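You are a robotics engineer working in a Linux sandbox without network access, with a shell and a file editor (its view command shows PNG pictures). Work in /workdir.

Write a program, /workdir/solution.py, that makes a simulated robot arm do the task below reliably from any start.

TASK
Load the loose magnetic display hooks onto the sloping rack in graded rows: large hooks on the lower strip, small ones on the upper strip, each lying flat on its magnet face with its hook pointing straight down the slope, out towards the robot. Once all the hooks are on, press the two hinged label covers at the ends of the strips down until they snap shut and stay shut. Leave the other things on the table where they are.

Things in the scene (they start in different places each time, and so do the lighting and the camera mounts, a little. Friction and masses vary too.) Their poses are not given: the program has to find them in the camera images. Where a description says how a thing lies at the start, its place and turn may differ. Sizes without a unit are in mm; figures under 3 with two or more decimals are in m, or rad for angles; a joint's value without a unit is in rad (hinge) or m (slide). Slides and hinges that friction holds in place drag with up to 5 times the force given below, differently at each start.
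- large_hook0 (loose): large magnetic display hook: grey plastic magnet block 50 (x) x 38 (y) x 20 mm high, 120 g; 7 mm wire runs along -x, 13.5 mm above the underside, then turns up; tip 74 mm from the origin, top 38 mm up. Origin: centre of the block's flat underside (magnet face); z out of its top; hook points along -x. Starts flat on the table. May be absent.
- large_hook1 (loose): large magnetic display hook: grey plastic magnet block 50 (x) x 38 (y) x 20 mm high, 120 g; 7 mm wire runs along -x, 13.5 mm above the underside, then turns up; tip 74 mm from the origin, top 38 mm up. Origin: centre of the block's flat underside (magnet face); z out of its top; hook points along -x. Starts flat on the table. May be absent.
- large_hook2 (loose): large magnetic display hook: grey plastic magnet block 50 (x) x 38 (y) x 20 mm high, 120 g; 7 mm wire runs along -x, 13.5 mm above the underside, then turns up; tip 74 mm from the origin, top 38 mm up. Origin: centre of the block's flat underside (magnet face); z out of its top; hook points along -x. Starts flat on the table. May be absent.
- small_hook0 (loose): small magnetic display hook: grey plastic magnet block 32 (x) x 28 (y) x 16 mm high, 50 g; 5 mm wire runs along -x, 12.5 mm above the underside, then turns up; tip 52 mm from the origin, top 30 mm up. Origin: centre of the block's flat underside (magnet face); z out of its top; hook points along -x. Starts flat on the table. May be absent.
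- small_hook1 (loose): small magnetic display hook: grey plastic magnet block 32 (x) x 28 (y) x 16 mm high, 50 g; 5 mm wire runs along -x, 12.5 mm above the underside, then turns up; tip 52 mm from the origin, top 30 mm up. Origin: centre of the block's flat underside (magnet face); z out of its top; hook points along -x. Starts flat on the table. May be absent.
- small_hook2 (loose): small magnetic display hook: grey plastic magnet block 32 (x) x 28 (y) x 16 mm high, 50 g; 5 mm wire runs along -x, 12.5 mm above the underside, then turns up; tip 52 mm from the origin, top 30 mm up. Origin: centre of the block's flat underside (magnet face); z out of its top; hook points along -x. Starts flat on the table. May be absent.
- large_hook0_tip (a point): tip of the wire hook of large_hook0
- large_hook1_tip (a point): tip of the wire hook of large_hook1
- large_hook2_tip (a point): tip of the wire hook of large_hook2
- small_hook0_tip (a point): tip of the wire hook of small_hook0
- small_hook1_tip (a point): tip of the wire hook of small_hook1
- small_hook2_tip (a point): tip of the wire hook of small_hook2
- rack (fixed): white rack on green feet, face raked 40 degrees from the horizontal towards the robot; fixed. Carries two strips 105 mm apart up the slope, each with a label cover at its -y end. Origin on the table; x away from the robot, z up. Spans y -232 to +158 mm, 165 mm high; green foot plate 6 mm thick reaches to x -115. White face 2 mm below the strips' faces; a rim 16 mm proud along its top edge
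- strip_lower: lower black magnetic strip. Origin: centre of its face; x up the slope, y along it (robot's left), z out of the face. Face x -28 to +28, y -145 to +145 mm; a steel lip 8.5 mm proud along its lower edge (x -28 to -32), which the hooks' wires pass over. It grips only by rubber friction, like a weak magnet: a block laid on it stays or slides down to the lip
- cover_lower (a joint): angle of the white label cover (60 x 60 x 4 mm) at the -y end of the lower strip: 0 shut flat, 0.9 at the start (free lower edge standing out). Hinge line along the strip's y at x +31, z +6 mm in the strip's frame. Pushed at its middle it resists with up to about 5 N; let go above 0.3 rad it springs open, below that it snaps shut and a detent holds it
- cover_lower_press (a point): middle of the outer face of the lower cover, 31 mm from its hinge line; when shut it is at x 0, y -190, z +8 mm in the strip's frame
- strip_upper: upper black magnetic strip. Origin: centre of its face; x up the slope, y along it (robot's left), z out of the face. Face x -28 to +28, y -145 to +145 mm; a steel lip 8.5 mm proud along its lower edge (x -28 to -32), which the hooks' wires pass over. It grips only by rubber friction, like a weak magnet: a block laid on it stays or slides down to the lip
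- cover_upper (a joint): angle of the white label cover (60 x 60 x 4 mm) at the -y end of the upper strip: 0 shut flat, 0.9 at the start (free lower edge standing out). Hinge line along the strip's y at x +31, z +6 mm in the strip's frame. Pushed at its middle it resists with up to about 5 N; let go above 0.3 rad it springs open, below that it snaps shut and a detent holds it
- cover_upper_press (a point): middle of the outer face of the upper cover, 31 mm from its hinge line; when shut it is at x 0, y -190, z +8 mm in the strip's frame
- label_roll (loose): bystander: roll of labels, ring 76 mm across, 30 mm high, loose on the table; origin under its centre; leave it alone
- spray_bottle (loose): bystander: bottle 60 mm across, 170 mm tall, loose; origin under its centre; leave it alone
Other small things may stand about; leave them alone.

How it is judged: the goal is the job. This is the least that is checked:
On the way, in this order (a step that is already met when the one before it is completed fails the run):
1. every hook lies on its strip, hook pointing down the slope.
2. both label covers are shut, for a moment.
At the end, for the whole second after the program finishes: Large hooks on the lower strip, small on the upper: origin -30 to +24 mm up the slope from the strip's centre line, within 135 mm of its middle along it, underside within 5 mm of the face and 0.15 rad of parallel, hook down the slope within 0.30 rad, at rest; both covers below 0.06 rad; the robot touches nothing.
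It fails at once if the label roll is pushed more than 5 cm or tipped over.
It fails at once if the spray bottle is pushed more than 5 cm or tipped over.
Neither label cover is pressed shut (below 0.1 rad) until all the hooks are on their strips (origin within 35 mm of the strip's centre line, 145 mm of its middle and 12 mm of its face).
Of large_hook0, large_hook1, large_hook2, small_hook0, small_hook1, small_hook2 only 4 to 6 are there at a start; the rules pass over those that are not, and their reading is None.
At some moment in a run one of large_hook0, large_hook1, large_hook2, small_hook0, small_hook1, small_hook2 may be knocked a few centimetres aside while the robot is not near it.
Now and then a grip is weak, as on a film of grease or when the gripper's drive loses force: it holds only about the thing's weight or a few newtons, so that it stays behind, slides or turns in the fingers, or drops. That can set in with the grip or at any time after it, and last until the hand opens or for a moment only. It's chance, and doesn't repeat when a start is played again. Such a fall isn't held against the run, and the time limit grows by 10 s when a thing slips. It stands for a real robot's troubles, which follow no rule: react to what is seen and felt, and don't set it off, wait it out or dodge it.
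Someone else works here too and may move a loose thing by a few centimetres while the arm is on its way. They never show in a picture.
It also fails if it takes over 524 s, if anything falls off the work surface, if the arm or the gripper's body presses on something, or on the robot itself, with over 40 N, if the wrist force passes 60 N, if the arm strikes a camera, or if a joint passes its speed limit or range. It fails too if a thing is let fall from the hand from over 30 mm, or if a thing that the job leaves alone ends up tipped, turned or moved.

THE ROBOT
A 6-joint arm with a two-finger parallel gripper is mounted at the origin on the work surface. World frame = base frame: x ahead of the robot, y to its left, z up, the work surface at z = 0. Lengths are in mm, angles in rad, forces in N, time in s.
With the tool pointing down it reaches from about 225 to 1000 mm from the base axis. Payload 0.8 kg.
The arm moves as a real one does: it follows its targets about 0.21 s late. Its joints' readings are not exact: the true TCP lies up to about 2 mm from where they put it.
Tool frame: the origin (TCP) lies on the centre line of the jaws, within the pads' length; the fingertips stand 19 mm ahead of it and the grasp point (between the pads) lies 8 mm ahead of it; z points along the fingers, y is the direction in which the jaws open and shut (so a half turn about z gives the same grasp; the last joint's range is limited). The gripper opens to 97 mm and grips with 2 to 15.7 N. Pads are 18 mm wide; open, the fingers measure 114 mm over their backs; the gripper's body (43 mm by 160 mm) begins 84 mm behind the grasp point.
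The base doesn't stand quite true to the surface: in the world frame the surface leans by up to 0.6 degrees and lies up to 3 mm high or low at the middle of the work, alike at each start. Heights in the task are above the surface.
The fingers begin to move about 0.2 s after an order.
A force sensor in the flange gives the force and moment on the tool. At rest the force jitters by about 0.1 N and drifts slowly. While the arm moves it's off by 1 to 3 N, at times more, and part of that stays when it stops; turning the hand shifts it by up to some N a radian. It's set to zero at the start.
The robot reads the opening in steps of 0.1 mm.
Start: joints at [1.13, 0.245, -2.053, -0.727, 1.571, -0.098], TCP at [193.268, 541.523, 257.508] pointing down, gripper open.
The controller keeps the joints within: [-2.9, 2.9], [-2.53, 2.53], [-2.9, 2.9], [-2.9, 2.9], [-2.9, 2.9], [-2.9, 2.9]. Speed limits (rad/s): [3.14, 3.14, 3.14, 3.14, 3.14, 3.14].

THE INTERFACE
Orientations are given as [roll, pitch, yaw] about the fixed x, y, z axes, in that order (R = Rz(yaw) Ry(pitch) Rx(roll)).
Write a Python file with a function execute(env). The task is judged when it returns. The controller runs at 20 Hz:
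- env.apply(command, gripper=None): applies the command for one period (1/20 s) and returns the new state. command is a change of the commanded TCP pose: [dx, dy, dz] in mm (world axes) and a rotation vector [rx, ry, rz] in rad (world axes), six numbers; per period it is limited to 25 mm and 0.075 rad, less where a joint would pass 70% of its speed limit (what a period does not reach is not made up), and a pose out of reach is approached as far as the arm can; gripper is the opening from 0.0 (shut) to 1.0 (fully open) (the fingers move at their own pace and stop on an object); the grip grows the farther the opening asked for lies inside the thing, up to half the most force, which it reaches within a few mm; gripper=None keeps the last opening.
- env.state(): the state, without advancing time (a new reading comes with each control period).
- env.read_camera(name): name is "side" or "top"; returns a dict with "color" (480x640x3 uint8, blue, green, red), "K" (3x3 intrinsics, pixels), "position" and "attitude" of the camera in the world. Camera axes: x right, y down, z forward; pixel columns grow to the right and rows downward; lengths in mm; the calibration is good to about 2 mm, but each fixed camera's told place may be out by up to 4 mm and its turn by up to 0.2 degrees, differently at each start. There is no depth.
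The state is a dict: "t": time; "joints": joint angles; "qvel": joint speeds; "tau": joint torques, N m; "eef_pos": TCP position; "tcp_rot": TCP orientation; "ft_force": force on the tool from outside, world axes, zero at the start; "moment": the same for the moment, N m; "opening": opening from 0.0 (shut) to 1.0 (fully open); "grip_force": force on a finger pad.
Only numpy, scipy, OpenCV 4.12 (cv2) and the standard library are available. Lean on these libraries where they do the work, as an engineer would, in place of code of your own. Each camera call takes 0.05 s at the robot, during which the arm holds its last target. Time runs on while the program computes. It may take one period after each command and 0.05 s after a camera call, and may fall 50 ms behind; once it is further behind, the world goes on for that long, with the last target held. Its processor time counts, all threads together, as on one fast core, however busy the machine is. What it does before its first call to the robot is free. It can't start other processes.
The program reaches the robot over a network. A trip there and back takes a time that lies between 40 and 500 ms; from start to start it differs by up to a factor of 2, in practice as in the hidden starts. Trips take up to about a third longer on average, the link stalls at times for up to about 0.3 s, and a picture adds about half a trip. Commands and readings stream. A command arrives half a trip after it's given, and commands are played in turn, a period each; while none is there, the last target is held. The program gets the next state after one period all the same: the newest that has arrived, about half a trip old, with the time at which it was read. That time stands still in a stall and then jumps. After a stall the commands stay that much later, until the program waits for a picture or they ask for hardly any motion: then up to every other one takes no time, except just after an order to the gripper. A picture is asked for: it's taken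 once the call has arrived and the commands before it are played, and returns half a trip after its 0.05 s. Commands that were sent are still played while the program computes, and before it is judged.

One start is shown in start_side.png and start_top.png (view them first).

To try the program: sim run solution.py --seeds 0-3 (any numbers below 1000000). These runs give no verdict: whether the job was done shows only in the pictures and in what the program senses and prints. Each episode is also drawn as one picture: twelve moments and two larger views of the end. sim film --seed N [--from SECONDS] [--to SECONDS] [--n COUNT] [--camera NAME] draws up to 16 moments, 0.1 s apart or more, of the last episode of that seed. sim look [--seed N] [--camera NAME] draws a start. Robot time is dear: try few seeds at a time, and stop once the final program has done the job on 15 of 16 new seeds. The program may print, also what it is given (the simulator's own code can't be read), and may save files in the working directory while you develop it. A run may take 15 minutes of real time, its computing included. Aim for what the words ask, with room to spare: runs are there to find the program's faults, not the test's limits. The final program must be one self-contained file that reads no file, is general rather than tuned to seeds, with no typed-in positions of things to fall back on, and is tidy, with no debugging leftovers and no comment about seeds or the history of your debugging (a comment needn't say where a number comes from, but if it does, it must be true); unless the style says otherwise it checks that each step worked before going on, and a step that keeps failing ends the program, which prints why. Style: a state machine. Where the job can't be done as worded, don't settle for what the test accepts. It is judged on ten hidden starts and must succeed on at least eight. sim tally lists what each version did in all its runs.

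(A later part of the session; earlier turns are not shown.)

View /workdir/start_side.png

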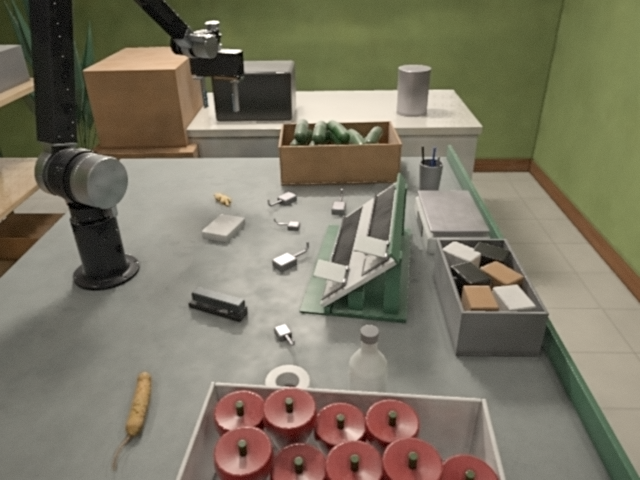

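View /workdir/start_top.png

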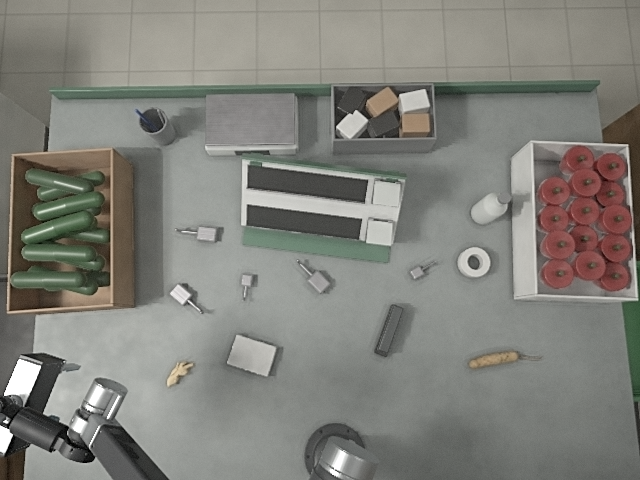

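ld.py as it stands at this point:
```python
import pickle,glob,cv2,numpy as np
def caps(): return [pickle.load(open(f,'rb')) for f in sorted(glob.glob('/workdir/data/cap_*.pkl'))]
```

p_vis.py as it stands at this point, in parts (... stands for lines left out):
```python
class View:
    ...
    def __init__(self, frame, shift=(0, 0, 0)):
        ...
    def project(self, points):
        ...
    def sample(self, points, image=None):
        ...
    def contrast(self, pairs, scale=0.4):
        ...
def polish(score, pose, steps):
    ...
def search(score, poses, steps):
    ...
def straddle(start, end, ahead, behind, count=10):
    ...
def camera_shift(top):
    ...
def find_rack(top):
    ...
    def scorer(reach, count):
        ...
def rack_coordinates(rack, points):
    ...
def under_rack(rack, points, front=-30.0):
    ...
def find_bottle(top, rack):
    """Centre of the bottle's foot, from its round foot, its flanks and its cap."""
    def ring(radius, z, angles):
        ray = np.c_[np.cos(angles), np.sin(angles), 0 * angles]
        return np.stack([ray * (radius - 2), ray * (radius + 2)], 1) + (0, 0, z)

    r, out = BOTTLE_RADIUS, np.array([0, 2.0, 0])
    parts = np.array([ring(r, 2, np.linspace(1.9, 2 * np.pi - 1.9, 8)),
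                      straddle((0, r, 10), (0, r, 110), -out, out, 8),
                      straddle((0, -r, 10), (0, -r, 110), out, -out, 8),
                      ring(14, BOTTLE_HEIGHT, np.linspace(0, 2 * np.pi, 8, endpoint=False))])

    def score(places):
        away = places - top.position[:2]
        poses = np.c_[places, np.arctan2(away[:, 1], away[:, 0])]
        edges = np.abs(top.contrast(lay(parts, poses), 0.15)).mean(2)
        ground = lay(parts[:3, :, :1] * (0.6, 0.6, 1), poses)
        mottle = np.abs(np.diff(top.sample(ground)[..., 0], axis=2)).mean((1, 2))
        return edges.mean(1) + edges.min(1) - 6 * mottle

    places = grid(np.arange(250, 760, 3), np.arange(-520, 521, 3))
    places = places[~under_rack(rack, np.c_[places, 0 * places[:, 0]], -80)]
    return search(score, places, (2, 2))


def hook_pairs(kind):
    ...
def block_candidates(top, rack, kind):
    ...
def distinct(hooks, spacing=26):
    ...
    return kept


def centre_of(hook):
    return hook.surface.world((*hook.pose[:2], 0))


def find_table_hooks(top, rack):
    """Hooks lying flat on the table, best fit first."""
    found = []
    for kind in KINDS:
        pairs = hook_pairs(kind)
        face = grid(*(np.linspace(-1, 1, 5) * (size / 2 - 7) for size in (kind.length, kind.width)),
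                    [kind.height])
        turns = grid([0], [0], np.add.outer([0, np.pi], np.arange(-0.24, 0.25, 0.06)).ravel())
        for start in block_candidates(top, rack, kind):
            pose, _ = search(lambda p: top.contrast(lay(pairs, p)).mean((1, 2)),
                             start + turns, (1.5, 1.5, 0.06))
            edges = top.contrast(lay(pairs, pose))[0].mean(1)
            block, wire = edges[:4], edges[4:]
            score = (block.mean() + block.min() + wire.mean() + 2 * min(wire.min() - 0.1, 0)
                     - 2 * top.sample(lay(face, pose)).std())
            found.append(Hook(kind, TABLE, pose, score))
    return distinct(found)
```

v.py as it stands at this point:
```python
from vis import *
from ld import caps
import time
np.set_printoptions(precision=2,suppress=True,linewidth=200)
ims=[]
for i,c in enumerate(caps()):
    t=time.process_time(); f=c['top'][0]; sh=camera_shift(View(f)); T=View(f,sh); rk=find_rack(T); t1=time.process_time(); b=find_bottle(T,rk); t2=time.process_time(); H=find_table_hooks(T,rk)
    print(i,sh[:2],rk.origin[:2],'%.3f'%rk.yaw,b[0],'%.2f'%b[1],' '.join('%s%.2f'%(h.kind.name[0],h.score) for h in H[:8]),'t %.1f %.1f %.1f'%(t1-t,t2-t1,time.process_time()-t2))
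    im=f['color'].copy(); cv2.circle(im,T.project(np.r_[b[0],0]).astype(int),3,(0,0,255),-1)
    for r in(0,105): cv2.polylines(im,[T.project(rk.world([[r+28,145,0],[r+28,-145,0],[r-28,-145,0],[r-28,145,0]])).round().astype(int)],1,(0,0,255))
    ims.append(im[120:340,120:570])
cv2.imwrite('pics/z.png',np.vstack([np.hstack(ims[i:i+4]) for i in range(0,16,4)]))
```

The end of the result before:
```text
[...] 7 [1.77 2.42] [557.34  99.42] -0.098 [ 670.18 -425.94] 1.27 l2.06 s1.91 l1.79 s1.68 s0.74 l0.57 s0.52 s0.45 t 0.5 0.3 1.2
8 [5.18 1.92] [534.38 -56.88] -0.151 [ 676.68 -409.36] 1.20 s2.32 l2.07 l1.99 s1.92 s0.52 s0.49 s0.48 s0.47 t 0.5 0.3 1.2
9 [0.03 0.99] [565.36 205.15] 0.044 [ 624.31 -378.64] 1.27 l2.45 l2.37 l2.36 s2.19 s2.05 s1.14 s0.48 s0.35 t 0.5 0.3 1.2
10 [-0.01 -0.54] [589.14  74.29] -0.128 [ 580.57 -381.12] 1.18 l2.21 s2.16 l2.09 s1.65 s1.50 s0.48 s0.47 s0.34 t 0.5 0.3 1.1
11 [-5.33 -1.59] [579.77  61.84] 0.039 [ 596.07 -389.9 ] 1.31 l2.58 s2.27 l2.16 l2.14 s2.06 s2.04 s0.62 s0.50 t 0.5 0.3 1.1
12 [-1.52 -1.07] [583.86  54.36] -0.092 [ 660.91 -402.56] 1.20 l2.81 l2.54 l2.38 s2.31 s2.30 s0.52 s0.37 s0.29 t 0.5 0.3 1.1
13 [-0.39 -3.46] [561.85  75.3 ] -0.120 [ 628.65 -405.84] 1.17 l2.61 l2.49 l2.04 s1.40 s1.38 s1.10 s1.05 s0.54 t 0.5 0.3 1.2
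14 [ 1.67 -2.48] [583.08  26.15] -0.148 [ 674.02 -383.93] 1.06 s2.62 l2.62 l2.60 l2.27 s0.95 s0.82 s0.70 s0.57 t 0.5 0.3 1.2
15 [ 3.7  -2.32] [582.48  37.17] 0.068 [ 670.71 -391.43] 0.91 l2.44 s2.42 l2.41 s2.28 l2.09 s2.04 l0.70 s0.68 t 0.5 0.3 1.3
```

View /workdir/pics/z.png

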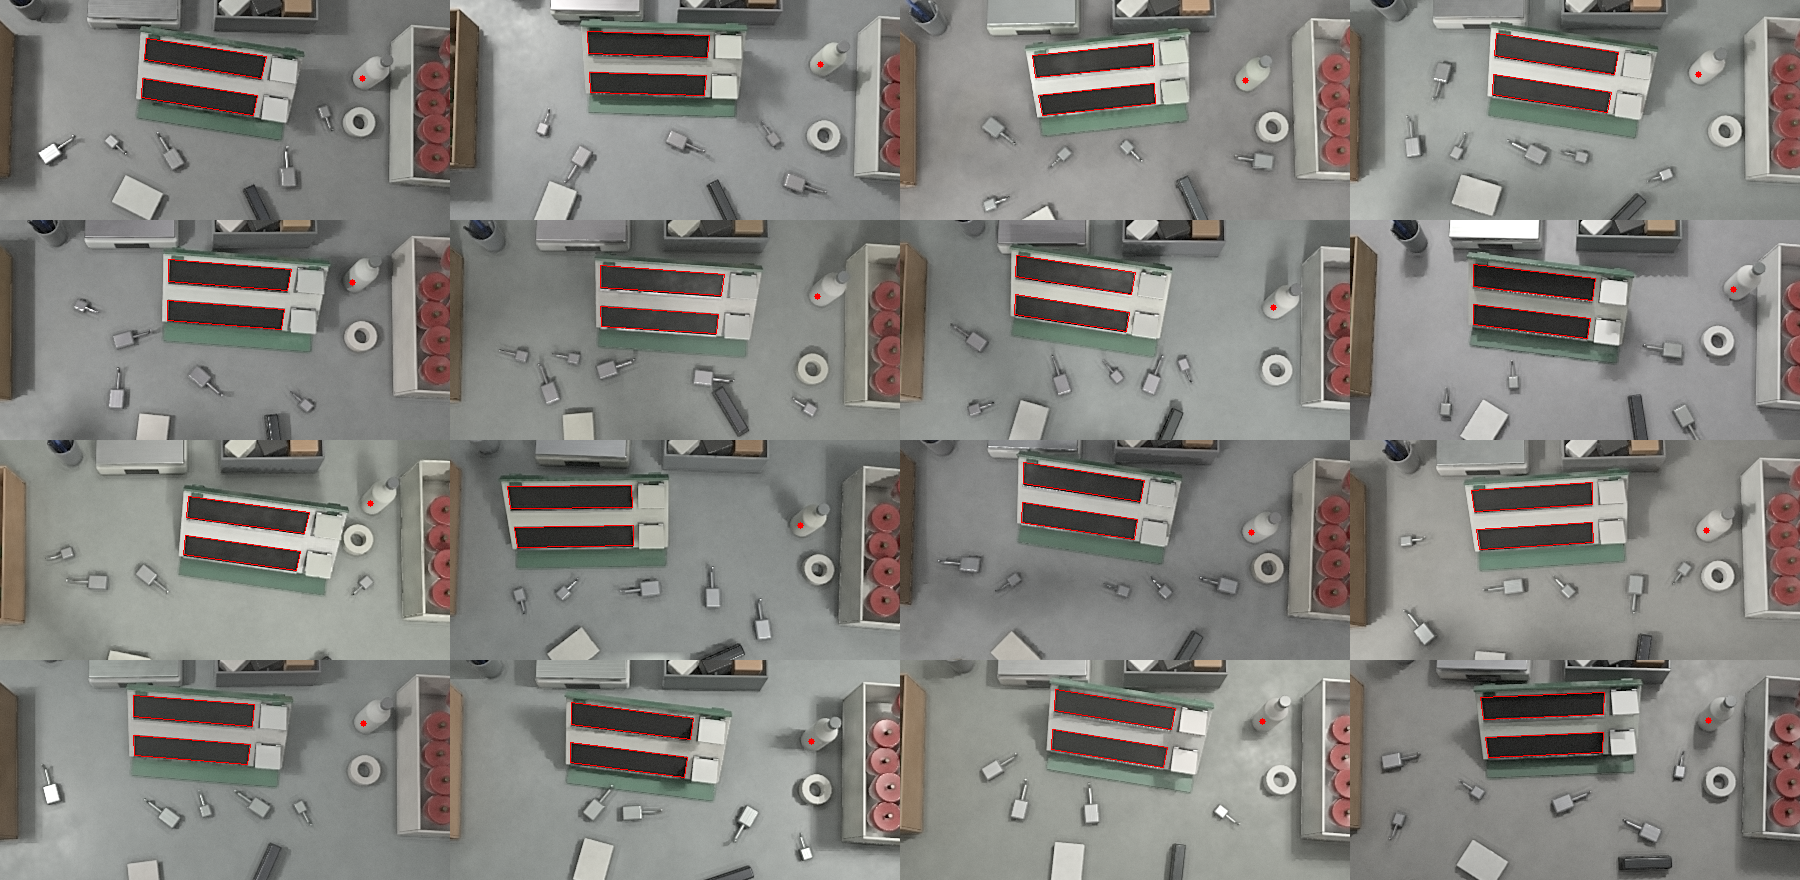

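```bash
cd /workdir; python3 - <<'E'
s=open('p_vis.py').read()
s=s.replace("np.add.outer([0, np.pi], np.arange(-0.24, 0.25, 0.06)).ravel()","np.arange(0, 2 * np.pi, np.pi / 40)")
s=s.replace("def find_table_hooks(top, rack):","def find_table_hooks(top, rack, bottle):")
s=s.replace("""            pose, _ = search(lambda p: top.contrast(lay(pairs, p))""","""            if np.linalg.norm(outline - top.project(np.r_[start[:2], 0]), axis=1).min() < 12:
                continue
            pose, _ = search(lambda p: top.contrast(lay(pairs, p))""")
s=s.replace("""    found = []
    for kind in KINDS:
        pairs = hook""","""    found = []
    outline = top.project(np.linspace((*bottle, 0), (*bottle, BOTTLE_HEIGHT), 10))
    for kind in KINDS:
        pairs = hook""")
s=s.replace("    return search(score, places, (2, 2))","    return search(score, places, (2, 2))[0]")
s=s.replace("    return distinct(found)","    return [hook for hook in distinct(found) if hook.score > 1.25]")
s+='''
def footprint(kind, margin=0.0):
    """Points that cover a hook as seen from above, grown by a margin."""
    a, b, w = kind.length / 2 + margin, kind.width / 2 + margin, kind.wire / 2 + margin
    return np.r_[grid(np.linspace(-a, a, int(a)), np.linspace(-b, b, int(b)), [0]),
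                 grid(np.arange(-kind.tip - 3 - margin, -a, 2), np.linspace(-w, w, int(w) + 1), [0])]


class Clutter:
    """Distances on the table to whatever stands out from it in the top picture."""

    CELL, LOW, HIGH = 2.0, np.array([100.0, -700.0]), np.array([860.0, 700.0])

    def __init__(self, top, rack, bottle, hooks):
        xs, ys = (np.arange(a, b, self.CELL) for a, b in zip(self.LOW, self.HIGH))
        self.hooks = [hook for hook in hooks if hook.surface is TABLE]

        def level(z):
            return grid(xs, ys, [z]).reshape(len(xs), len(ys), 3)

        def odd(points):
            color = np.dstack([top.sample(points, top.color[..., i]) for i in range(3)])
            table = cv2.medianBlur(color.astype(np.uint8), 101)
            ratio = cv2.GaussianBlur(np.log((color + 10) / (table + 10.0)), (0, 0), 1)
            shade = ratio.mean(2)
            hue = np.log(color + 10) - np.log(color + 10).mean(2, keepdims=True)
            hue = cv2.GaussianBlur(hue - np.median(hue, (0, 1)), (0, 0), 1)
            return (shade > 0.2) | (shade < -0.55) | (np.linalg.norm(hue, axis=2) > 0.13)

        floor = level(15)
        self.low = odd(floor) | under_rack(rack, floor, -45)
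        for hook in self.hooks:
            self.low[self.cells(lay(footprint(hook.kind, 8), hook.pose))] = False

        rims = level(140)
        ground = top.position + (rims - top.position) * top.position[2] / (top.position[2] - 140)
        labels, _ = ndimage.label(odd(rims) & ~under_rack(rack, ground, -110)
                                  & ~under_rack(rack, rims, -110))
        big = [i + 1 for i, box in enumerate(ndimage.find_objects(labels))
               if max(side.stop - side.start for side in box) * self.CELL > 200]
        tall = np.isin(labels, big) | (np.linalg.norm(rims[..., :2] - bottle, axis=2) < BOTTLE_RADIUS)
        self.tall = self.CELL * (ndimage.distance_transform_edt(~tall) - ndimage.distance_transform_edt(tall))

    def cells(self, points):
        index = np.round((points[..., :2] - self.LOW) / self.CELL).astype(int)
        return tuple(np.moveaxis(np.clip(index, 0, np.array(self.low.shape) - 1), -1, 0))

    def room(self, apart_from):
        """Function giving points' distances to the low things, other than this hook."""
        taken = self.low.copy()
        for hook in self.hooks:
            if hook is not apart_from:
                taken[self.cells(lay(footprint(hook.kind), hook.pose))] = True
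        distance = self.CELL * ndimage.distance_transform_edt(~taken)
        return lambda points: distance[self.cells(points)]

    def headroom(self, points):
        """Points' distances to the tall things (negative inside them)."""
        return self.tall[self.cells(points)]

'''
open('p_vis.py','w').write(s)
E
cat > p_arm.py <<'E'

# ======================================== Motion ========================================

def first_joint(position):
    return np.arctan2(position[1], position[0]) - np.arcsin(SHOULDER_OFFSET / np.hypot(*position[:2]))


def wrist_angle(position, yaw):
    """The last joint's angle with the hand at this place and yaw."""
    return first_joint(position) - yaw


class Arm:
    """Keeps the commanded pose: position, yaw about the tool's axis, and lean from the vertical."""

    def __init__(self, env):
        self.env, self.state = env, env.state()
        self.position, self.lean = self.tcp, np.zeros(3)
        self.yaw = float(self.state["tcp_rot"][2])
        self.rotation = Rotation.from_euler("xyz", self.state["tcp_rot"])

    @property
    def tcp(self):
        return np.array(self.state["eef_pos"], float)

    @property
    def opening(self):
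        return self.state["opening"] * FULL_OPENING

    @property
    def time(self):
        return self.state["t"]

    def step(self, position=None, yaw=None, lean=None, opening=None):
        position = self.position if position is None else position
        self.yaw = self.yaw if yaw is None else yaw
        self.lean = self.lean if lean is None else lean
        rotation = Rotation.from_rotvec(self.lean) * Rotation.from_euler("xyz", [np.pi, 0, self.yaw])
        command = np.r_[position - self.position, (rotation * self.rotation.inv()).as_rotvec()]
        self.state = self.env.apply(command, None if opening is None else opening / FULL_OPENING)
        self.position, self.rotation = np.array(position, float), rotation

    def move(self, position, yaw=None, lean=None, speed=200.0, swing=False, proceed=None):
        """Go smoothly in a line, or in a swing about the base. False if proceed() stopped it."""
        def pack(p, yaw, lean):
            place = (np.hypot(p[0], p[1]), np.arctan2(p[1], p[0]), p[2]) if swing else p
            return np.r_[place, yaw, lean]

        start = pack(self.position, self.yaw, self.lean)
        end = pack(position, self.yaw if yaw is None else yaw, self.lean if lean is None else lean)
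        change = end - start
        length = np.linalg.norm(change[:3] * (1, max(start[0], end[0]), 1) if swing else change[:3])
        duration = np.pi / 2 * max(length / speed, np.linalg.norm(change[3:]) / 1.3)
        duration = max(duration, np.sqrt(length / 150), 0.2)
        count = int(duration / PERIOD) + 1
        for share in (1 - np.cos(np.pi * np.arange(1, count + 1) / count)) / 2:
            q = start + share * change
            place = np.array([q[0] * np.cos(q[1]), q[0] * np.sin(q[1]), q[2]]) if swing else q[:3]
            self.step(place, q[3], q[4:])
            if proceed and not proceed():
                return False
        return True

    def wait(self, done, limit):
        """Hold the pose until done() has been true for a few readings; False on time-out."""
        start, since = self.time, None
        while self.time - start < limit:
            self.step()
            since = (self.time if since is None else since) if done() else None
            if since is not None and self.time - since >= 0.15:
                return True
        return False

    def settle(self):
        """Wait for the arm to arrive; motion that the controller cut short is made up."""
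        def arrived():
            return (np.linalg.norm(self.tcp - self.position) < 3
                    and np.abs(self.state["qvel"]).max() < 0.015)

        for _ in range(2):
            if self.wait(arrived, 3.0):
                return
            goal, self.position = self.position, self.tcp
            self.rotation = Rotation.from_euler("xyz", self.state["tcp_rot"])
            self.move(goal, speed=50)
        if not self.wait(arrived, 3.0):
            raise Failure(f"the arm does not reach {self.position.round()}")

    def open(self, opening):
        self.step(opening=opening)
        return self.wait(lambda: abs(self.opening - opening) < 1.5, 3.0)

    def grip(self, width):
        """Close on a thing of about this width; returns the opening at which the fingers stop."""
        before, recent = self.opening, []

        def stopped():
            recent.append(self.opening)
            return self.opening < before - 2 and np.ptp(recent[-4:]) < 0.3

        self.step(opening=width - 12)
        self.wait(stopped, 3.0)
        return self.opening

    def force(self):
        """The mean force over a few readings at rest."""
        readings = []
        for _ in range(5):
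            self.step()
            readings.append(self.state["ft_force"])
        return np.mean(readings, 0)

    def feel(self, goal, threshold=4.0, back=0.0):
        """Creep towards a goal until something pushes back, then draw back a little.

        The target never leads the reported position by more than LEAD, which bounds the force
        however late the readings are. Returns the TCP position at contact, or None.
        """
        self.settle()
        zero, start, start_tcp = self.force(), self.position, self.tcp
        length = np.linalg.norm(goal - start)
        direction, sent = (goal - start) / length, 0.0
        best, best_time = 0.0, self.time
        while True:
            gone = (self.tcp - start_tcp) @ direction
            if (zero - self.state["ft_force"]) @ direction > threshold:
                contact = self.tcp
                self.step(start + (gone - back - 3) * direction)
                self.wait(lambda: (contact - self.tcp) @ direction > 0.5, 1.5)
                self.move(start + (gone - back) * direction)
                return contact
            if gone > best + 0.3:
                best, best_time = gone, self.time
            if gone > length - 1 or self.time - best_time > 4:
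                return None
            sent = max(sent, min(sent + 8 * PERIOD, gone + LEAD, length))
            self.step(start + sent * direction)

E
cat > p_job.py <<'E'

# ======================================= Planning =======================================

def finger_points(along, across, opening):
    """Points under both fingers, in the frame of the hook."""
    pad = grid(np.linspace(-PAD_WIDTH / 2, PAD_WIDTH / 2, 5), (0, FINGER_THICKNESS), [0])
    pad[:, 1] += opening / 2
    return np.r_[pad, pad * (1, -1, 1)] + (along, across, 0)


def plan_grasp(hook, clutter):
    """Where along the block to grip and how wide to open on each side, for the most clearance."""
    kind, room = hook.kind, clutter.room(hook)
    body = grid(*(np.linspace(-size / 2, size / 2, 5) for size in BODY), [0])
    reach = kind.length / 2 - 11
    gaps = (4, 6, 9, 14, 20, 28, 38, 48)
    options = []
    for along, left, right in itertools.product((0, reach / 2, -reach / 2, reach, -reach), gaps, gaps):
        opening, across = kind.width + left + right, (left - right) / 2
        if opening > FULL_OPENING:
            continue
        cost = (0.03 * abs(along) + 0.004 * (left + right)
                + 2 * (np.exp(-left / 2.5) + np.exp(-right / 2.5)))
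        fingers = room(lay(finger_points(along, across, opening), hook.pose))
        cost += 3 * np.exp(-fingers.min() / 3.5) + 2 * np.mean(fingers == 0)
        cost += 0.05 * max(0, 15 - clutter.headroom(lay(body + (along, across, 0), hook.pose)).min())
        options.append(Grasp(hook, along, across, opening, cost))
    return min(options, key=lambda grasp: grasp.cost)


def plan_set_down(hook, rack, clutter):
    """The nearest free table pose from which the wrist can take the hook to the rack."""
    span = np.arange(-160, 161, 10)
    poses = grid(span, span, np.arange(-1.6, 1.61, 0.2)) + (*centre_of(hook)[:2], hook.pose[2])
    poses = poses[(np.hypot(poses[:, 0], poses[:, 1]) > 330)
                  & (np.abs(wrap(first_joint(poses.T) - poses[:, 2])) < WRIST_RANGE - 0.35)]
    kind = hook.kind
    points = np.r_[footprint(kind)[::5], finger_points(0, 0, kind.width + 18)]
    room = clutter.room(hook)(lay(points, poses)).min(1)
    headroom = clutter.headroom(poses)
    cost = (np.linalg.norm(poses[:, :2] - centre_of(hook)[:2], axis=1)
            + 20 * np.abs(poses[:, 2] - hook.pose[2])
            + 20 * np.maximum(0, 15 - room) + 10 * np.maximum(0, 100 - headroom))
    return poses[cost.argmin()]


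# ===================================== State machine ====================================

class Job:
    """Each state is a method that returns the next state, or None when the job is done."""

    def __init__(self, env):
        self.env = env
        self.setbacks = Counter()
        self.placed = Counter()

    def run(self):
        state = self.start
        while state:
            state = state()

    def report(self, text):
        print(f"[{self.arm.time:5.1f} s] {text}")

    def setback(self, what, limit=5):
        """Note a failed step and give up on one that keeps failing."""
        self.report(what)
        self.setbacks[what] += 1
        if self.setbacks[what] >= limit:
            raise Failure(f"{what}, {limit} times")
        return self.withdraw

    def look(self):
        self.top = View(self.env.read_camera("top"), self.shift)
        self.side = View(self.env.read_camera("side"))

    def holding(self):
        return abs(self.arm.opening - self.grasp.hook.kind.width) < 4

    def start(self):
        frame = self.env.read_camera("top")
        self.shift = camera_shift(View(frame))
        self.empty_top = View(frame, self.shift)
        self.rack = find_rack(self.empty_top)
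        self.arm = Arm(self.env)
        self.parking = self.arm.position, self.arm.yaw
        print(self.shift, self.rack.origin, self.rack.yaw)
        return self.survey

    def withdraw(self):
        """Leave along the tool's axis and park out of the cameras' way."""
        arm = self.arm
        if arm.lean.any():
            height = self.rack.local(arm.position)[2]
            arm.move(arm.position + max(0, TIP + HOVER + 10 - height) * self.rack.normal)
        arm.move(np.r_[arm.position[:2], max(arm.position[2], TRAVEL_HEIGHT)], speed=300)
        arm.move(*self.parking, np.zeros(3), speed=500, swing=True)
        arm.settle()
        return self.survey

    def survey(self):
        self.look()
        bottle = find_bottle(self.top, self.rack)
        hooks = find_table_hooks(self.top, self.rack, bottle)
        self.clutter = Clutter(self.top, self.rack, bottle, hooks)
        self.report(" ".join("%s%s %.2f" % (h.kind.name, h.pose.round(2), h.score) for h in hooks))
        if not hooks:
            self.covers = [0.0, STRIP_PITCH]
            return self.press if not self.setbacks["pressed"] else None
        grasps = [plan_grasp(hook, self.clutter) for hook in hooks]
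        self.grasp = min(grasps, key=lambda g: g.cost + 0.5 * (g.hook.kind is LARGE))
        print(self.grasp[1:], self.grasp.hook.pose)
        return self.reach

    def reach(self):
        """Hover over the hook, turned half round if the wrist's range demands it."""
        arm, grasp, hook = self.arm, self.grasp, self.grasp.hook
        surface = hook.surface
        self.spot = surface.world(lay((grasp.along, grasp.across, TIP), hook.pose)[0])
        hover = self.spot + HOVER * surface.normal
        wrist = wrap(wrist_angle(hover, hook.pose[2] + surface.yaw))
        self.reversed = abs(wrist) > WRIST_RANGE
        yaw = first_joint(hover) - (wrap(wrist + np.pi) if self.reversed else wrist)
        arm.step(opening=grasp.opening)
        arm.move(np.r_[hover[:2], TRAVEL_HEIGHT], yaw, surface.lean, speed=500, swing=True)
        arm.move(hover, speed=250)
        arm.settle()
        self.env.read_camera("side")
        return self.pick

    def pick(self):
        """Feel for the surface beside the block, then grip just above it."""
        arm, hook = self.arm, self.grasp.hook
        normal = hook.surface.normal
        contact = arm.feel(self.spot - 10 * normal, back=GAP)
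        if contact is None:
            return self.setback("felt no surface beside the hook")
        print("contact", (contact - self.spot) @ normal, arm.time)
        if (contact - self.spot) @ normal > 10:
            return self.setback("the hand met something on the way down")
        arm.settle()
        print("grip", arm.grip(hook.kind.width), arm.state["grip_force"])
        if not self.holding():
            arm.open(self.grasp.opening)
            return self.setback("the fingers did not close on the block")
        if not arm.move(arm.position + HOVER * normal, speed=120, proceed=self.holding):
            return self.lost
        return self.set_down if self.reversed else self.carry

    def lost(self):
        self.arm.open(self.grasp.hook.kind.width + 16)
        return self.setback("the hook slipped from the fingers", 8)

    def set_down(self):
        """Put a hook that was gripped the wrong way round back on the table, turned."""
        arm, hook = self.arm, self.grasp.hook
        pose = plan_set_down(hook, self.rack, self.clutter)
        print("set down", pose)
        spot = lay((self.grasp.along, 0, TIP + GAP), pose)[0]
        if not arm.move(spot + (0, 0, HOVER), arm.yaw + pose[2] - hook.pose[2], proceed=self.holding):
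            return self.lost
        arm.move(spot + (0, 0, 20), speed=80)
        arm.feel(spot - (0, 0, 10))
        arm.open(hook.kind.width + 18)
        return self.withdraw

    def carry(self):
        """Take the hook along the front of the rack and hold it over its place on the strip."""
        arm, rack, kind = self.arm, self.rack, self.grasp.hook.kind
        slot = kind.slots[self.placed[kind] % 3]
        self.spot = rack.world((kind.row + kind.seat + self.grasp.along, slot, TIP + GAP))
        level = Surface(rack.origin * (1, 1, 0), rack.yaw)
        x, y, z = level.local(arm.position)
        legs = []
        if x > -110:
            clear = level.world((-130, y, z))
            turn = np.clip(wrist_angle(clear, arm.yaw), -2.7, 2.7)
            legs.append((clear, first_joint(clear) - turn, np.zeros(3)))
        legs.append((level.world((-130, slot, z + 5)), rack.yaw, np.zeros(3)))
        legs.append((rack.world((kind.seat, slot, TIP + HOVER)), rack.yaw, rack.lean))
        legs.append((self.spot + (HOVER - GAP) * rack.normal, rack.yaw, rack.lean))
        legs.append((self.spot + 18 * rack.normal, rack.yaw, rack.lean))
        for leg in legs:
            if not arm.move(*leg, speed=250, proceed=self.holding):
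                return self.lost
        arm.settle()
        self.look()
        return self.place if self.holding() else self.lost

    def place(self):
        """Press the magnet face onto the strip and let go."""
        arm, normal, kind = self.arm, self.rack.normal, self.grasp.hook.kind
        contact = arm.feel(self.spot - 12 * normal, threshold=6)
        if contact is None:
            raise Failure("felt no strip")
        print("placed", (contact - self.spot) @ normal, arm.time, arm.opening)
        arm.settle()
        arm.open(kind.width + 16)
        self.placed[kind] += 1
        return self.withdraw

    def press(self):
        """Push a cover down with the shut fingers until it stops."""
        arm, rack = self.arm, self.rack
        arm.step(opening=0)
        for i, row in enumerate(self.covers):
            above = rack.world((row + 20, COVER_Y, TIP + 75))
            if not i:
                arm.move(np.r_[above[:2], 260], rack.yaw, rack.lean, speed=500, swing=True)
            arm.move(above)
            arm.move(rack.world((row + 17, COVER_Y, TIP + 48)))
            arm.move(rack.world((row + 3, COVER_Y, TIP + COVER_FACE + 9)), speed=40)
            contact = arm.feel(rack.world((row + 3, COVER_Y, TIP)), threshold=10)
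            print("cover", None if contact is None else rack.local(contact) - (row, 0, TIP))
            arm.move(rack.world((row + 3, COVER_Y, TIP + 75)))
        self.setbacks["pressed"] += 1
        return self.withdraw


def execute(env):
    try:
        Job(env).run()
    except Failure as reason:
        print(f"Stopped: {reason}")
E
cat > wrap.py <<'E'

import pickle as _pk, time as _tm
_execute = execute
class _Env:
    def __init__(s, env): s.env=env; s.pics=[]; s.log=[]
    def state(s): return s.env.state()
    def apply(s,c,g=None):
        r=s.env.apply(c,g); s.log.append((np.array(c),g,dict(r))); return r
    def read_camera(s,n):
        r=s.env.read_camera(n); s.pics.append((n,r,dict(s.env.state()))); return r
def execute(env):
    e=_Env(env)
    try: _execute(e)
    finally:
        name='/workdir/data/run_%d.pkl'%(abs(e.pics[0][1]['position'][0])*1000); print(name)
        _pk.dump((e.pics,e.log),open(name,'wb'))
E
cat > mk.sh <<'E'
cat p_head.py p_vis.py p_arm.py p_job.py > solution.py; cat solution.py wrap.py > dev.py
E
sh mk.sh; cat > v.py <<'E'
from solution import *
from ld import caps
import time
np.set_printoptions(precision=2,suppress=True,linewidth=200)
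ims=[]
for i,c in enumerate(caps()):
    f=c['top'][0]; sh=camera_shift(View(f)); T=View(f,sh); rk=find_rack(T); b=find_bottle(T,rk); t1=time.process_time(); H=find_table_hooks(T,rk,b); t2=time.process_time()
    cl=Clutter(T,rk,b,H); G=[plan_grasp(h,cl) for h in H]; t3=time.process_time(); plan_set_down(H[0],rk,cl)
    print(i,' '.join('%s%.2f(%d %d %d %.2f)'%(g.hook.kind.name[0],g.hook.score,*g[1:]) for g in G),'t %.1f %.1f %.1f'%(t2-t1,t3-t2,time.process_time()-t3))
    im=np.dstack([cl.low*255,(cl.tall<0)*200,cl.low*0]).astype(np.uint8)
    for g in G:
        im[cl.cells(lay(footprint(g.hook.kind),g.hook.pose))]=255; im[cl.cells(lay(finger_points(*g[1:4]),g.hook.pose))]=(0,0,255)
    ims.append(im[::-1,::-1][30:,40:-40])
cv2.imwrite('pics/z.png',np.vstack([np.hstack(ims[i:i+3]) for i in range(0,15,3)]))
E
python3 v.py
```

View /workdir/pics/z.png

```text
0 l2.80(-14 22 90 1.92) s2.34(0 0 56 0.14) l2.32(0 7 80 0.18) s2.28(0 0 56 0.14) l2.14(0 0 66 0.13) t 1.2 0.4 0.1
1 s2.18(0 3 62 0.17) l2.17(0 -7 80 0.18) l1.92(0 0 66 0.13) l1.78(0 0 66 0.13) s1.68(0 0 56 0.13) t 1.2 0.4 0.0
2 s2.36(0 0 56 0.13) s2.28(0 0 56 0.13) l2.23(0 -2 61 0.16) l1.99(0 0 66 0.13) s1.97(0 0 56 0.13) t 1.2 0.4 0.1
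3 l2.32(0 0 66 0.13) s2.22(0 0 56 0.13) s2.22(0 0 56 0.13) l1.93(0 12 90 0.22) s1.87(0 3 62 0.15) l1.46(0 -7 80 0.18) t 1.2 0.4 0.1
4 l2.41(0 3 72 0.17) s2.05(0 0 56 0.13) l1.77(0 0 66 0.13) l1.74(0 -7 80 0.18) s1.73(0 0 56 0.15) t 1.2 0.4 0.1
5 l2.51(0 0 66 0.14) l2.30(0 0 66 0.13) s2.27(0 0 56 0.14) s1.99(0 0 56 0.13) l1.92(0 0 66 0.13) s1.79(0 0 56 0.13) t 1.2 0.4 0.1
6 l2.13(0 0 66 0.13) l1.92(0 0 66 0.13) s1.91(0 -3 62 0.17) s1.87(0 3 62 0.15) l1.74(0 0 66 0.13) s1.72(0 0 56 0.14) t 1.2 0.4 0.1
7 l2.05(0 0 66 0.13) s1.91(0 0 56 0.13) l1.79(0 -7 80 0.18) s1.68(0 0 56 0.13) t 1.1 0.3 0.1
8 s2.33(0 0 56 0.13) l2.07(0 0 66 0.13) l1.99(0 0 66 0.13) s1.92(0 0 56 0.13) t 1.2 0.3 0.0
9 l2.45(0 -3 72 0.17) l2.37(0 7 80 0.19) l2.36(0 -3 72 0.16) s2.19(0 0 56 0.13) s2.05(0 0 56 0.14) t 1.2 0.4 0.1
10 l2.22(0 0 66 0.13) s2.16(0 0 56 0.13) l2.09(0 0 66 0.14) s1.65(0 0 56 0.13) s1.50(0 0 56 0.13) t 1.2 0.4 0.1
11 l2.57(0 3 72 0.17) s2.27(0 0 56 0.14) l2.16(0 -2 61 0.19) l2.14(0 0 66 0.13) s2.06(0 2 51 0.17) s2.04(0 0 56 0.13) t 1.1 0.4 0.1
12 l2.81(0 19 95 2.29) l2.54(0 0 66 0.14) l2.38(0 0 66 0.13) s2.31(0 0 56 0.13) s2.31(0 0 56 0.13) t 1.1 0.4 0.1
13 s2.68(0 -3 62 0.19) l2.60(0 7 80 0.19) l2.49(0 0 66 0.14) l2.04(0 0 66 0.14) t 1.2 0.3 0.0
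14 l2.62(0 0 66 0.14) s2.62(0 0 56 0.15) l2.60(0 0 66 0.13) l2.27(0 0 66 0.14) t 1.1 0.3 0.1
15 l2.45(0 -3 72 0.43) s2.42(0 0 56 0.15) l2.41(0 7 80 0.18) s2.28(0 0 56 0.13) l2.09(-14 9 75 0.93) s2.04(0 -19 85 1.84) s1.27(0 0 68 0.21) t 1.2 0.4 0.1
```

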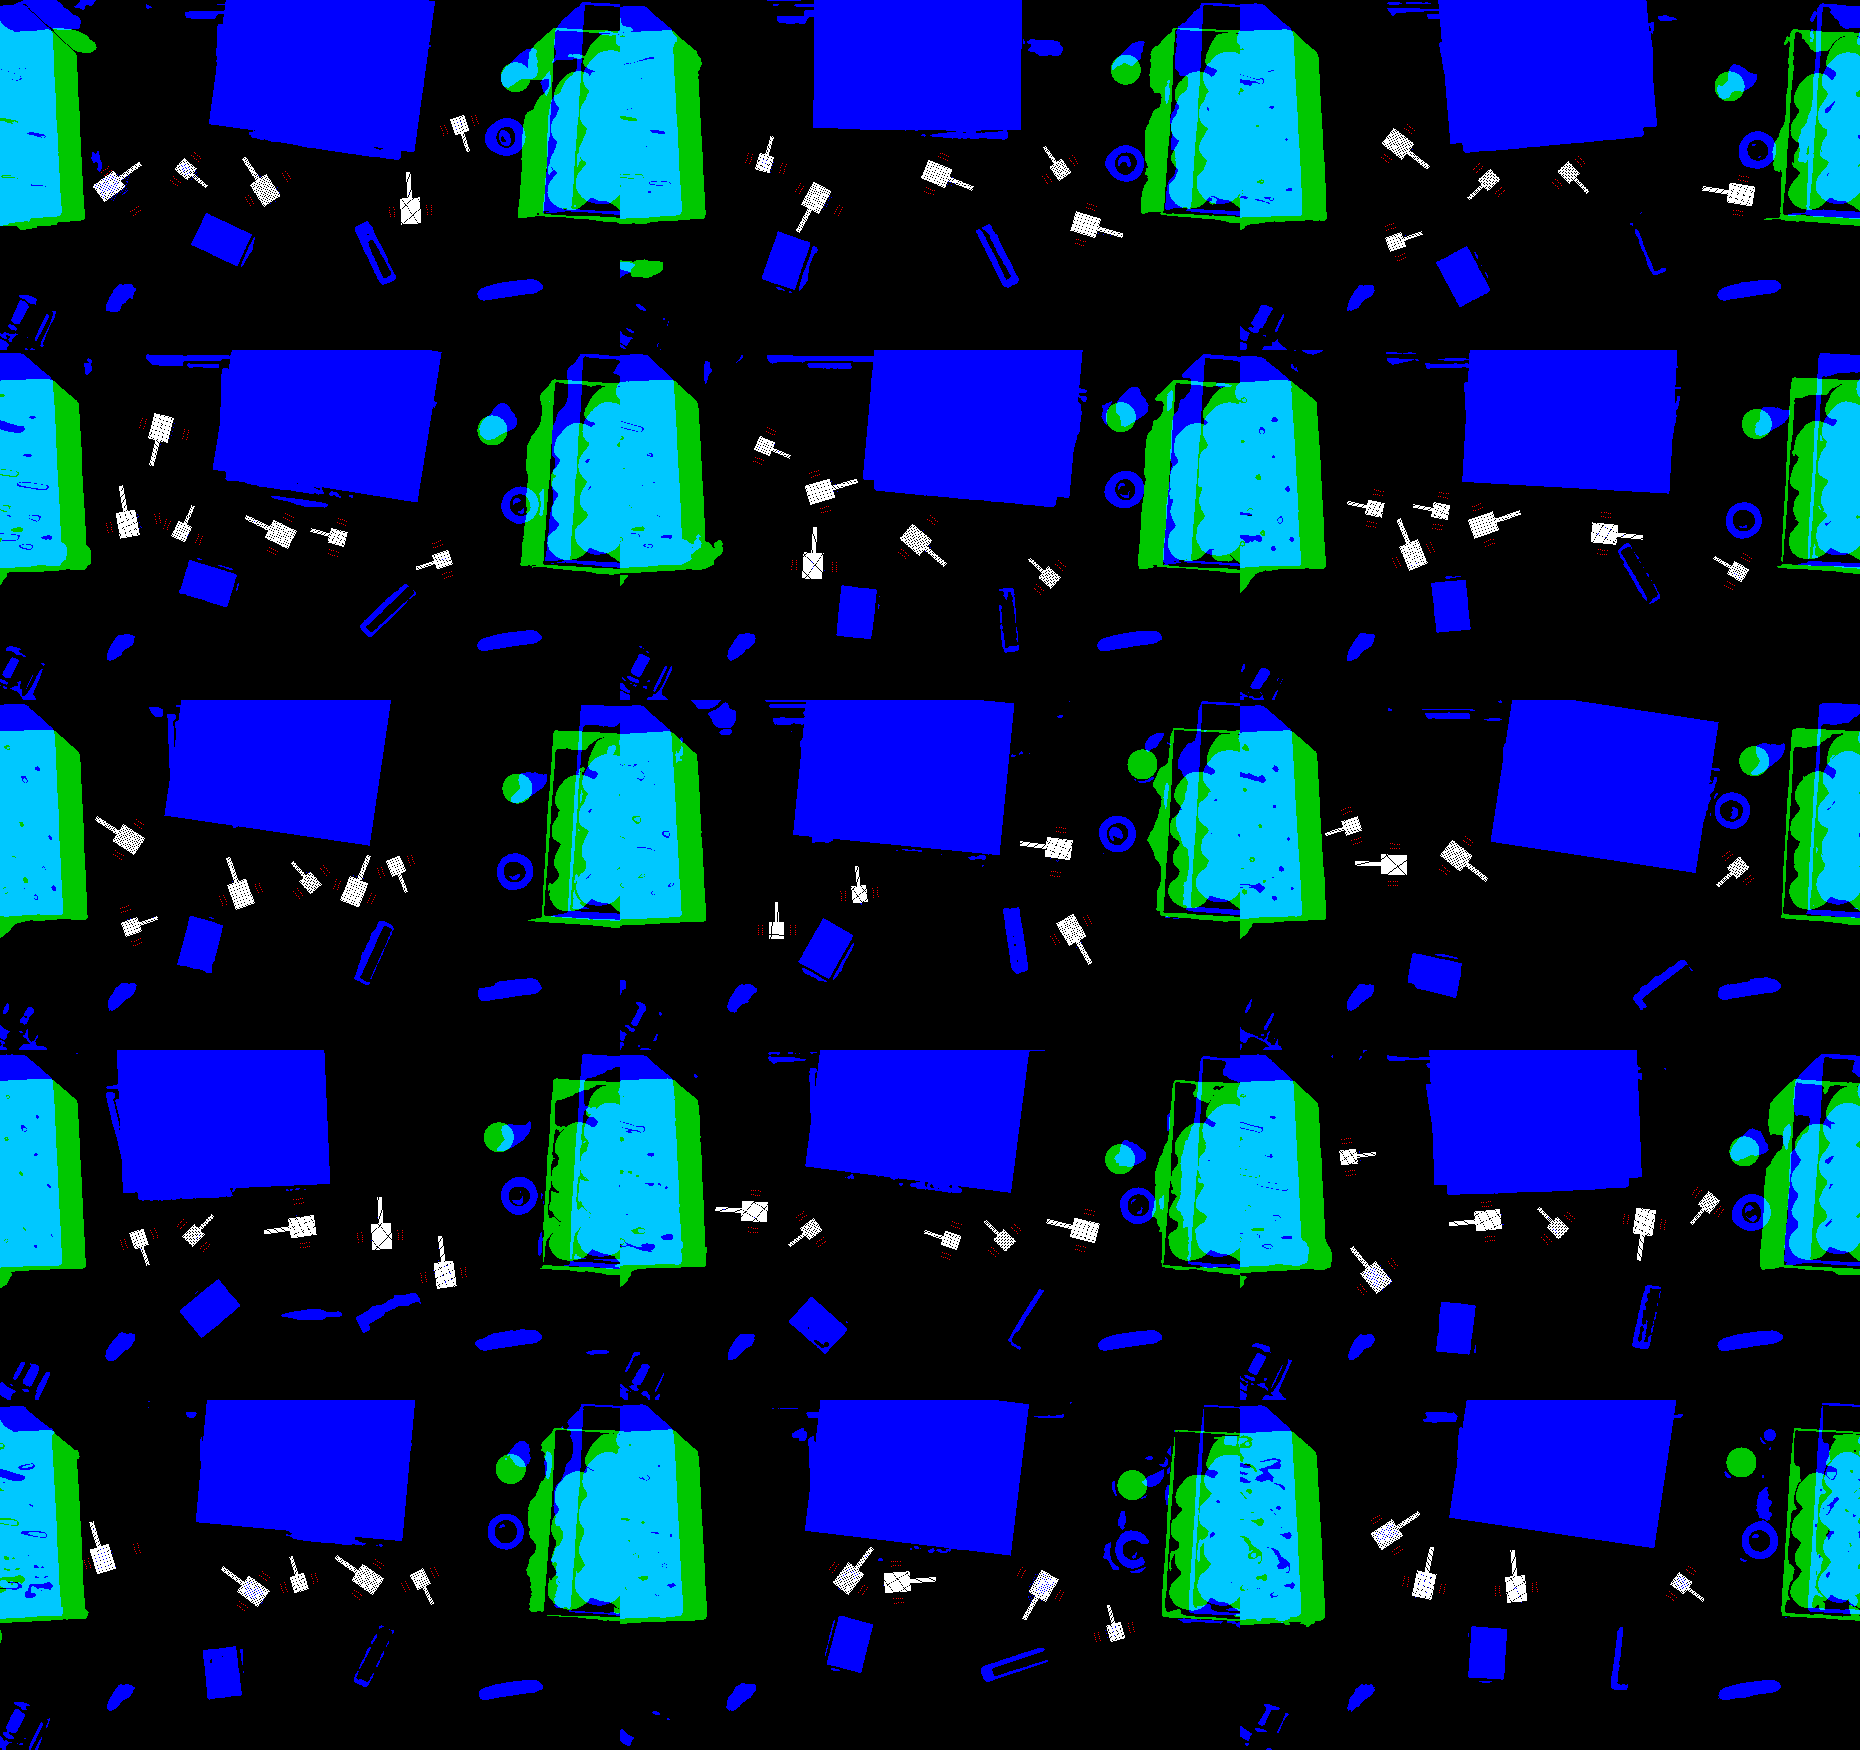

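```bash
cd /workdir; sim run dev.py --seeds 0-2
```

```text
seed 0: ran (433.14 s, 18.02 s of it while the program computed)
  peaks (forces smoothed over 0.04 s; joint_speed as a share of its limit): {'wrist_N': 36.12, 'joint_speed': 0.6}; upsets: ['large_hook1 knocked at 52.8 s']
  printed:
    [-3.93089294 -0.4572525   0.        ] [577.25259401  18.97178521  55.        ] -0.15997991496084532
    [  1.1 s] large[430.38  57.65   4.26] 2.31 small[424.18 -56.26   4.44] 2.22 small[ 379.68 -265.92    5.04] 2.21 large[450.63 363.66   3.32] 1.92 small[435.83 255.68   2.71] 1.88 large[642.99 297.07   6.03] 1.46
    (0, 0.0, 56, np.float64(0.12697577210878758)) [424.17606242 -56.26083342   4.44147049]
    contact -0.682682805629625 34.2833
    grip 28.099461474730738 7.840156853199005
    placed 0.5092425090812221 54.7583 28.099461474730738
    [ 60.6 s] large[363.99  69.32   4.55] 2.35 small[ 379.67 -265.84    5.04] 2.21 large[450.58 363.69   3.32] 1.91 small[436.02 255.68   2.71] 1.88 large[643.02 297.01   6.03] 1.46
    (0, 0.0, 56, np.float64(0.13448574208567335)) [ 379.67338581 -265.84357895    5.04365797]
    contact -0.6688782387253198 92.9
    grip 28.099461474730738 7.842373251914978
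    placed 0.5139513969742244 112.9417 28.099461474730738
    [119.2 s] large[364.07  69.39   4.55] 2.35 large[450.65 363.64   3.32] 1.93 small[435.96 255.78   2.71] 1.87 large[642.96 297.01   6.03] 1.44
    (0, 3.0, 62, np.float64(0.15485480823655456)) [435.96253218 255.78264171   2.71120694]
    contact -1.4648392298867634 150.0833
    grip 28.099461474730738 7.821322828531265
    placed 0.27664561668908105 172.2583 28.099461474730738
    [178.5 s] large[363.98  69.34   4.55] 2.36 large[450.62 363.62   3.32] 1.94 large[642.97 296.98   6.03] 1.47
    (0, 0.0, 66, np.float64(0.12679164551788932)) [363.9814329   69.34241214   4.54910905]
    contact -1.1463723007211293 211.2083
    grip 38.22539353769677 7.842898070812225
    placed 0.1898648542584855 231.0917 38.09881938690969
    [237.1 s] large[450.68 363.6    3.32] 1.94 large[642.97 296.97   6.03] 1.45
    (0, -7.0, 80, np.float64(0.18046406293301004)) [642.97258907 296.97097204   6.03147198]
    contact -0.3344376774265321 267.8583
    grip 38.09881938690969 5.7362350076437
    [273.1 s] the hook slipped from the fingers
    [277.2 s] large[450.64 363.66   3.32] 1.93 large[640.16 291.85   6.02] 1.53
    (0, -3.0, 72, np.float64(0.15952356727404202)) [640.1639186  291.84566779   6.01684247]
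    contact -0.3591893409921063 307.2417
    grip 38.09881938690969 7.848570495843887
    placed -0.3375955759958064 327.9833 38.09881938690969
    [334.3 s] large[450.68 363.66   3.32] 1.94
    (0, 12.0, 90, np.float64(0.22043721544415315)) [450.68031183 363.66304398   3.31942303]
    contact -1.4739920312530437 365.4583
    grip 38.09881938690969 7.848139107227325
    placed -0.3231446506193504 387.7 38.09881938690969
    [394.2 s] 
    cover [   3.4797787  -189.69880909    7.41032403]
    cover [   3.49922138 -189.53396416    8.03648797]
    [427.8 s] 
    /workdir/data/run_291479.pkl
seed 1: ran (328.01 s, 18.43 s of it while the program computed)
  peaks (forces smoothed over 0.04 s; joint_speed as a share of its limit): {'wrist_N': 31.78, 'joint_speed': 0.56}; upsets: ['small_hook0 knocked at 62.3 s']
  printed:
    [ 2.63802338 -6.7646637   0.        ] [570.32241835  32.5781416   55.        ] 0.08498020341116806
    [  0.8 s] small[453.82 -38.33   0.77] 2.36 small[314.84 307.76   1.9 ] 2.29 large[ 410.   -382.98    4.55] 2.23 large[511.26 303.1    7.19] 1.99 small[439.22 121.09   5.46] 1.98
    (0, 0.0, 56, np.float64(0.1277978427496393)) [453.82071709 -38.33286227   0.77054266]
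    contact -0.5211416805124074 24.775
    grip 28.099461474730738 2.2589172050356865
    [ 28.9 s] the hook slipped from the fingers
    [ 33.1 s] small[314.8  307.69   1.9 ] 2.29 large[ 410.05 -382.86    4.55] 2.25 small[449.96 -35.63   0.79] 2.19 large[511.36 303.11   7.19] 2.01 small[439.22 121.07   5.46] 1.98
    (0, 0.0, 56, np.float64(0.12994720021075126)) [439.21615414 121.0688008    5.46301549]
    contact -1.0702316183953648 57.2917
    grip 28.099461474730738 4.554082900285721
    [ 61.2 s] the hook slipped from the fingers
    [ 65.6 s] small[314.88 307.62   1.9 ] 2.30 small[4.1225e+02 1.9860e+01 3.4000e-01] 2.28 large[ 410.   -383.      4.55] 2.25 small[439.26 123.05   5.49] 2.01 large[511.36 303.11   7.19] 1.99
    (0, 0.0, 56, np.float64(0.12679198723681814)) [4.12249374e+02 1.98619823e+01 3.36920771e-01]
    contact -0.9686528163677934 89.4667
    grip 28.099461474730738 7.843625843524933
    placed -0.08460308934261751 104.9 28.099461474730738
    [110.3 s] small[314.82 307.67   1.9 ] 2.30 large[ 410.07 -382.88    4.55] 2.24 small[439.22 123.02   5.48] 2.02 large[511.33 303.04   7.19] 1.99
    (0, 0.0, 56, np.float64(0.12994720021075126)) [439.22391171 123.01671413   5.48342423]
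    contact -1.033098027303467 134.1417
    grip 28.099461474730738 7.84182608127594
    placed 0.23127446140405553 150.2167 28.099461474730738
    [155.6 s] small[314.85 307.71   1.9 ] 2.29 large[ 410.02 -382.85    4.55] 2.24 large[511.29 303.09   7.19] 2.00
    (0, 0.0, 56, np.float64(0.1331633281300611)) [314.84582273 307.71450944   1.90130649]
    contact -2.1670111472896423 179.0083
    grip 28.099461474730738 7.80155673623085
    placed 0.3828530253166817 196.4667 28.099461474730738
    [202.4 s] large[ 409.99 -382.85    4.55] 2.24 large[511.36 303.1    7.19] 2.00
    (0, 0.0, 66, np.float64(0.12710672377857107)) [511.36306118 303.10434801   7.18658586]
    contact -0.8662048993759761 225.1667
    grip 38.22539353769677 7.825454771518707
    placed -0.5807141293147817 241.3833 38.22539353769677
    [247.0 s] large[ 410.03 -382.9     4.55] 2.22
    (0, -2.5, 61, np.float64(0.16483132787533467)) [ 410.0327387  -382.89504324    4.54957446]
    contact -0.17888931441061473 271.675
    grip 38.09881938690969 7.845170348882675
    placed -0.29800237776843536 288.6417 38.09881938690969
    [294.4 s] 
    cover [   3.57212577 -189.59993936    7.55270008]
    cover [   3.5919875  -189.61606438    8.16927449]
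    [323.5 s] 
    /workdir/data/run_276297.pkl
seed 2: ran (302.99 s, 16.43 s of it while the program computed)
  peaks (forces smoothed over 0.04 s; joint_speed as a share of its limit): {'wrist_N': 31.92, 'joint_speed': 0.57}; upsets: ['large_hook0 was moved 19 mm at 53.7 s', 'small_hook2 knocked at 58.8 s']
  printed:
    [-4.48135376  0.29827881  0.        ] [572.08543322  26.96016352  55.        ] -0.13683417871065026
    [  0.8 s] large[426.14 400.96   2.2 ] 2.80 large[418.25  88.68   3.72] 2.34 small[460.82 247.75   0.87] 2.33 small[ 548.54 -300.17    6.61] 2.27 large[ 377.   -202.3     3.21] 2.13 small[209.95 381.98   2.04] 1.26
    (0, 0.0, 56, np.float64(0.14224836945120287)) [460.82125586 247.74651753   0.86617058]
    contact -1.098946120894798 24.4333
    grip 28.22603562551781 7.785840779542923
    placed 1.050931506949622 40.1667 28.22603562551781
    [ 45.6 s] large[426.17 401.     2.2 ] 2.80 large[418.22  88.6    3.72] 2.34 small[ 548.6  -300.33    6.6 ] 2.28 large[ 376.99 -202.26    3.21] 2.14
    (0, 0.0, 56, np.float64(0.1400589908805938)) [ 548.603362   -300.33285466    6.60264239]
    contact 0.4769032275502916 70.0167
    grip 28.352609776304885 7.7410416305065155
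    placed 1.0862174358165961 87.8083 28.352609776304885
    [ 93.4 s] large[426.15 400.98   2.2 ] 2.80 large[418.25  88.69   3.72] 2.33 large[ 393.42 -211.06    3.2 ] 2.18 small[210.02 381.91   2.04] 1.26
    (0, 4.0, 76, np.float64(0.22728146458135914)) [210.01597027 381.91261903   2.03905383]
    contact -3.0235816591123843 116.8833
    grip 34.17502071251035 7.407010465410622
    [120.3 s] the fingers did not close on the block
    [123.6 s] large[426.15 400.99   2.2 ] 2.80 large[418.12  88.52   3.72] 2.33 large[ 393.32 -211.1     3.2 ] 2.18
    (0, 0.0, 66, np.float64(0.13514887968986355)) [ 393.32250169 -211.10144733    3.19831699]
    contact -0.722366513175583 150.5917
    grip 38.09881938690969 7.846444845199585
    placed 0.28685040358941605 168.5083 38.09881938690969
    [174.2 s] large[426.18 401.01   2.2 ] 2.80 large[418.17  88.7    3.72] 2.32
    (0, 0.0, 66, np.float64(0.128257487012061)) [418.17086524  88.69671546   3.72025267]
    contact -0.9570033924873549 200.2667
    grip 38.09881938690969 7.844926714897156
    placed 0.6180495526773052 217.4 38.09881938690969
    [223.1 s] large[426.14 400.99   2.2 ] 2.80
    (-14.0, 22.0, 90, np.float64(1.9177811945845642)) [426.14137651 400.98764807   2.20384488]
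    contact -1.6479084989293469 246.1667
    grip 39.111412593206296 7.617473643331323
    placed 0.6816660318403677 263.6 38.98483844241922
    [269.5 s] 
    cover [   3.50933456 -189.57364154    8.53255769]
    cover [   3.51385623 -189.57436315    9.20325135]
    [298.4 s] 
    /workdir/data/run_285952.pkl
seed 0 drawn, picture: /workdir/pics/film_20_0.png
seed 1 drawn, picture: /workdir/pics/film_20_1.png
seed 2 drawn, picture: /workdir/pics/film_20_2.png
3 run
```

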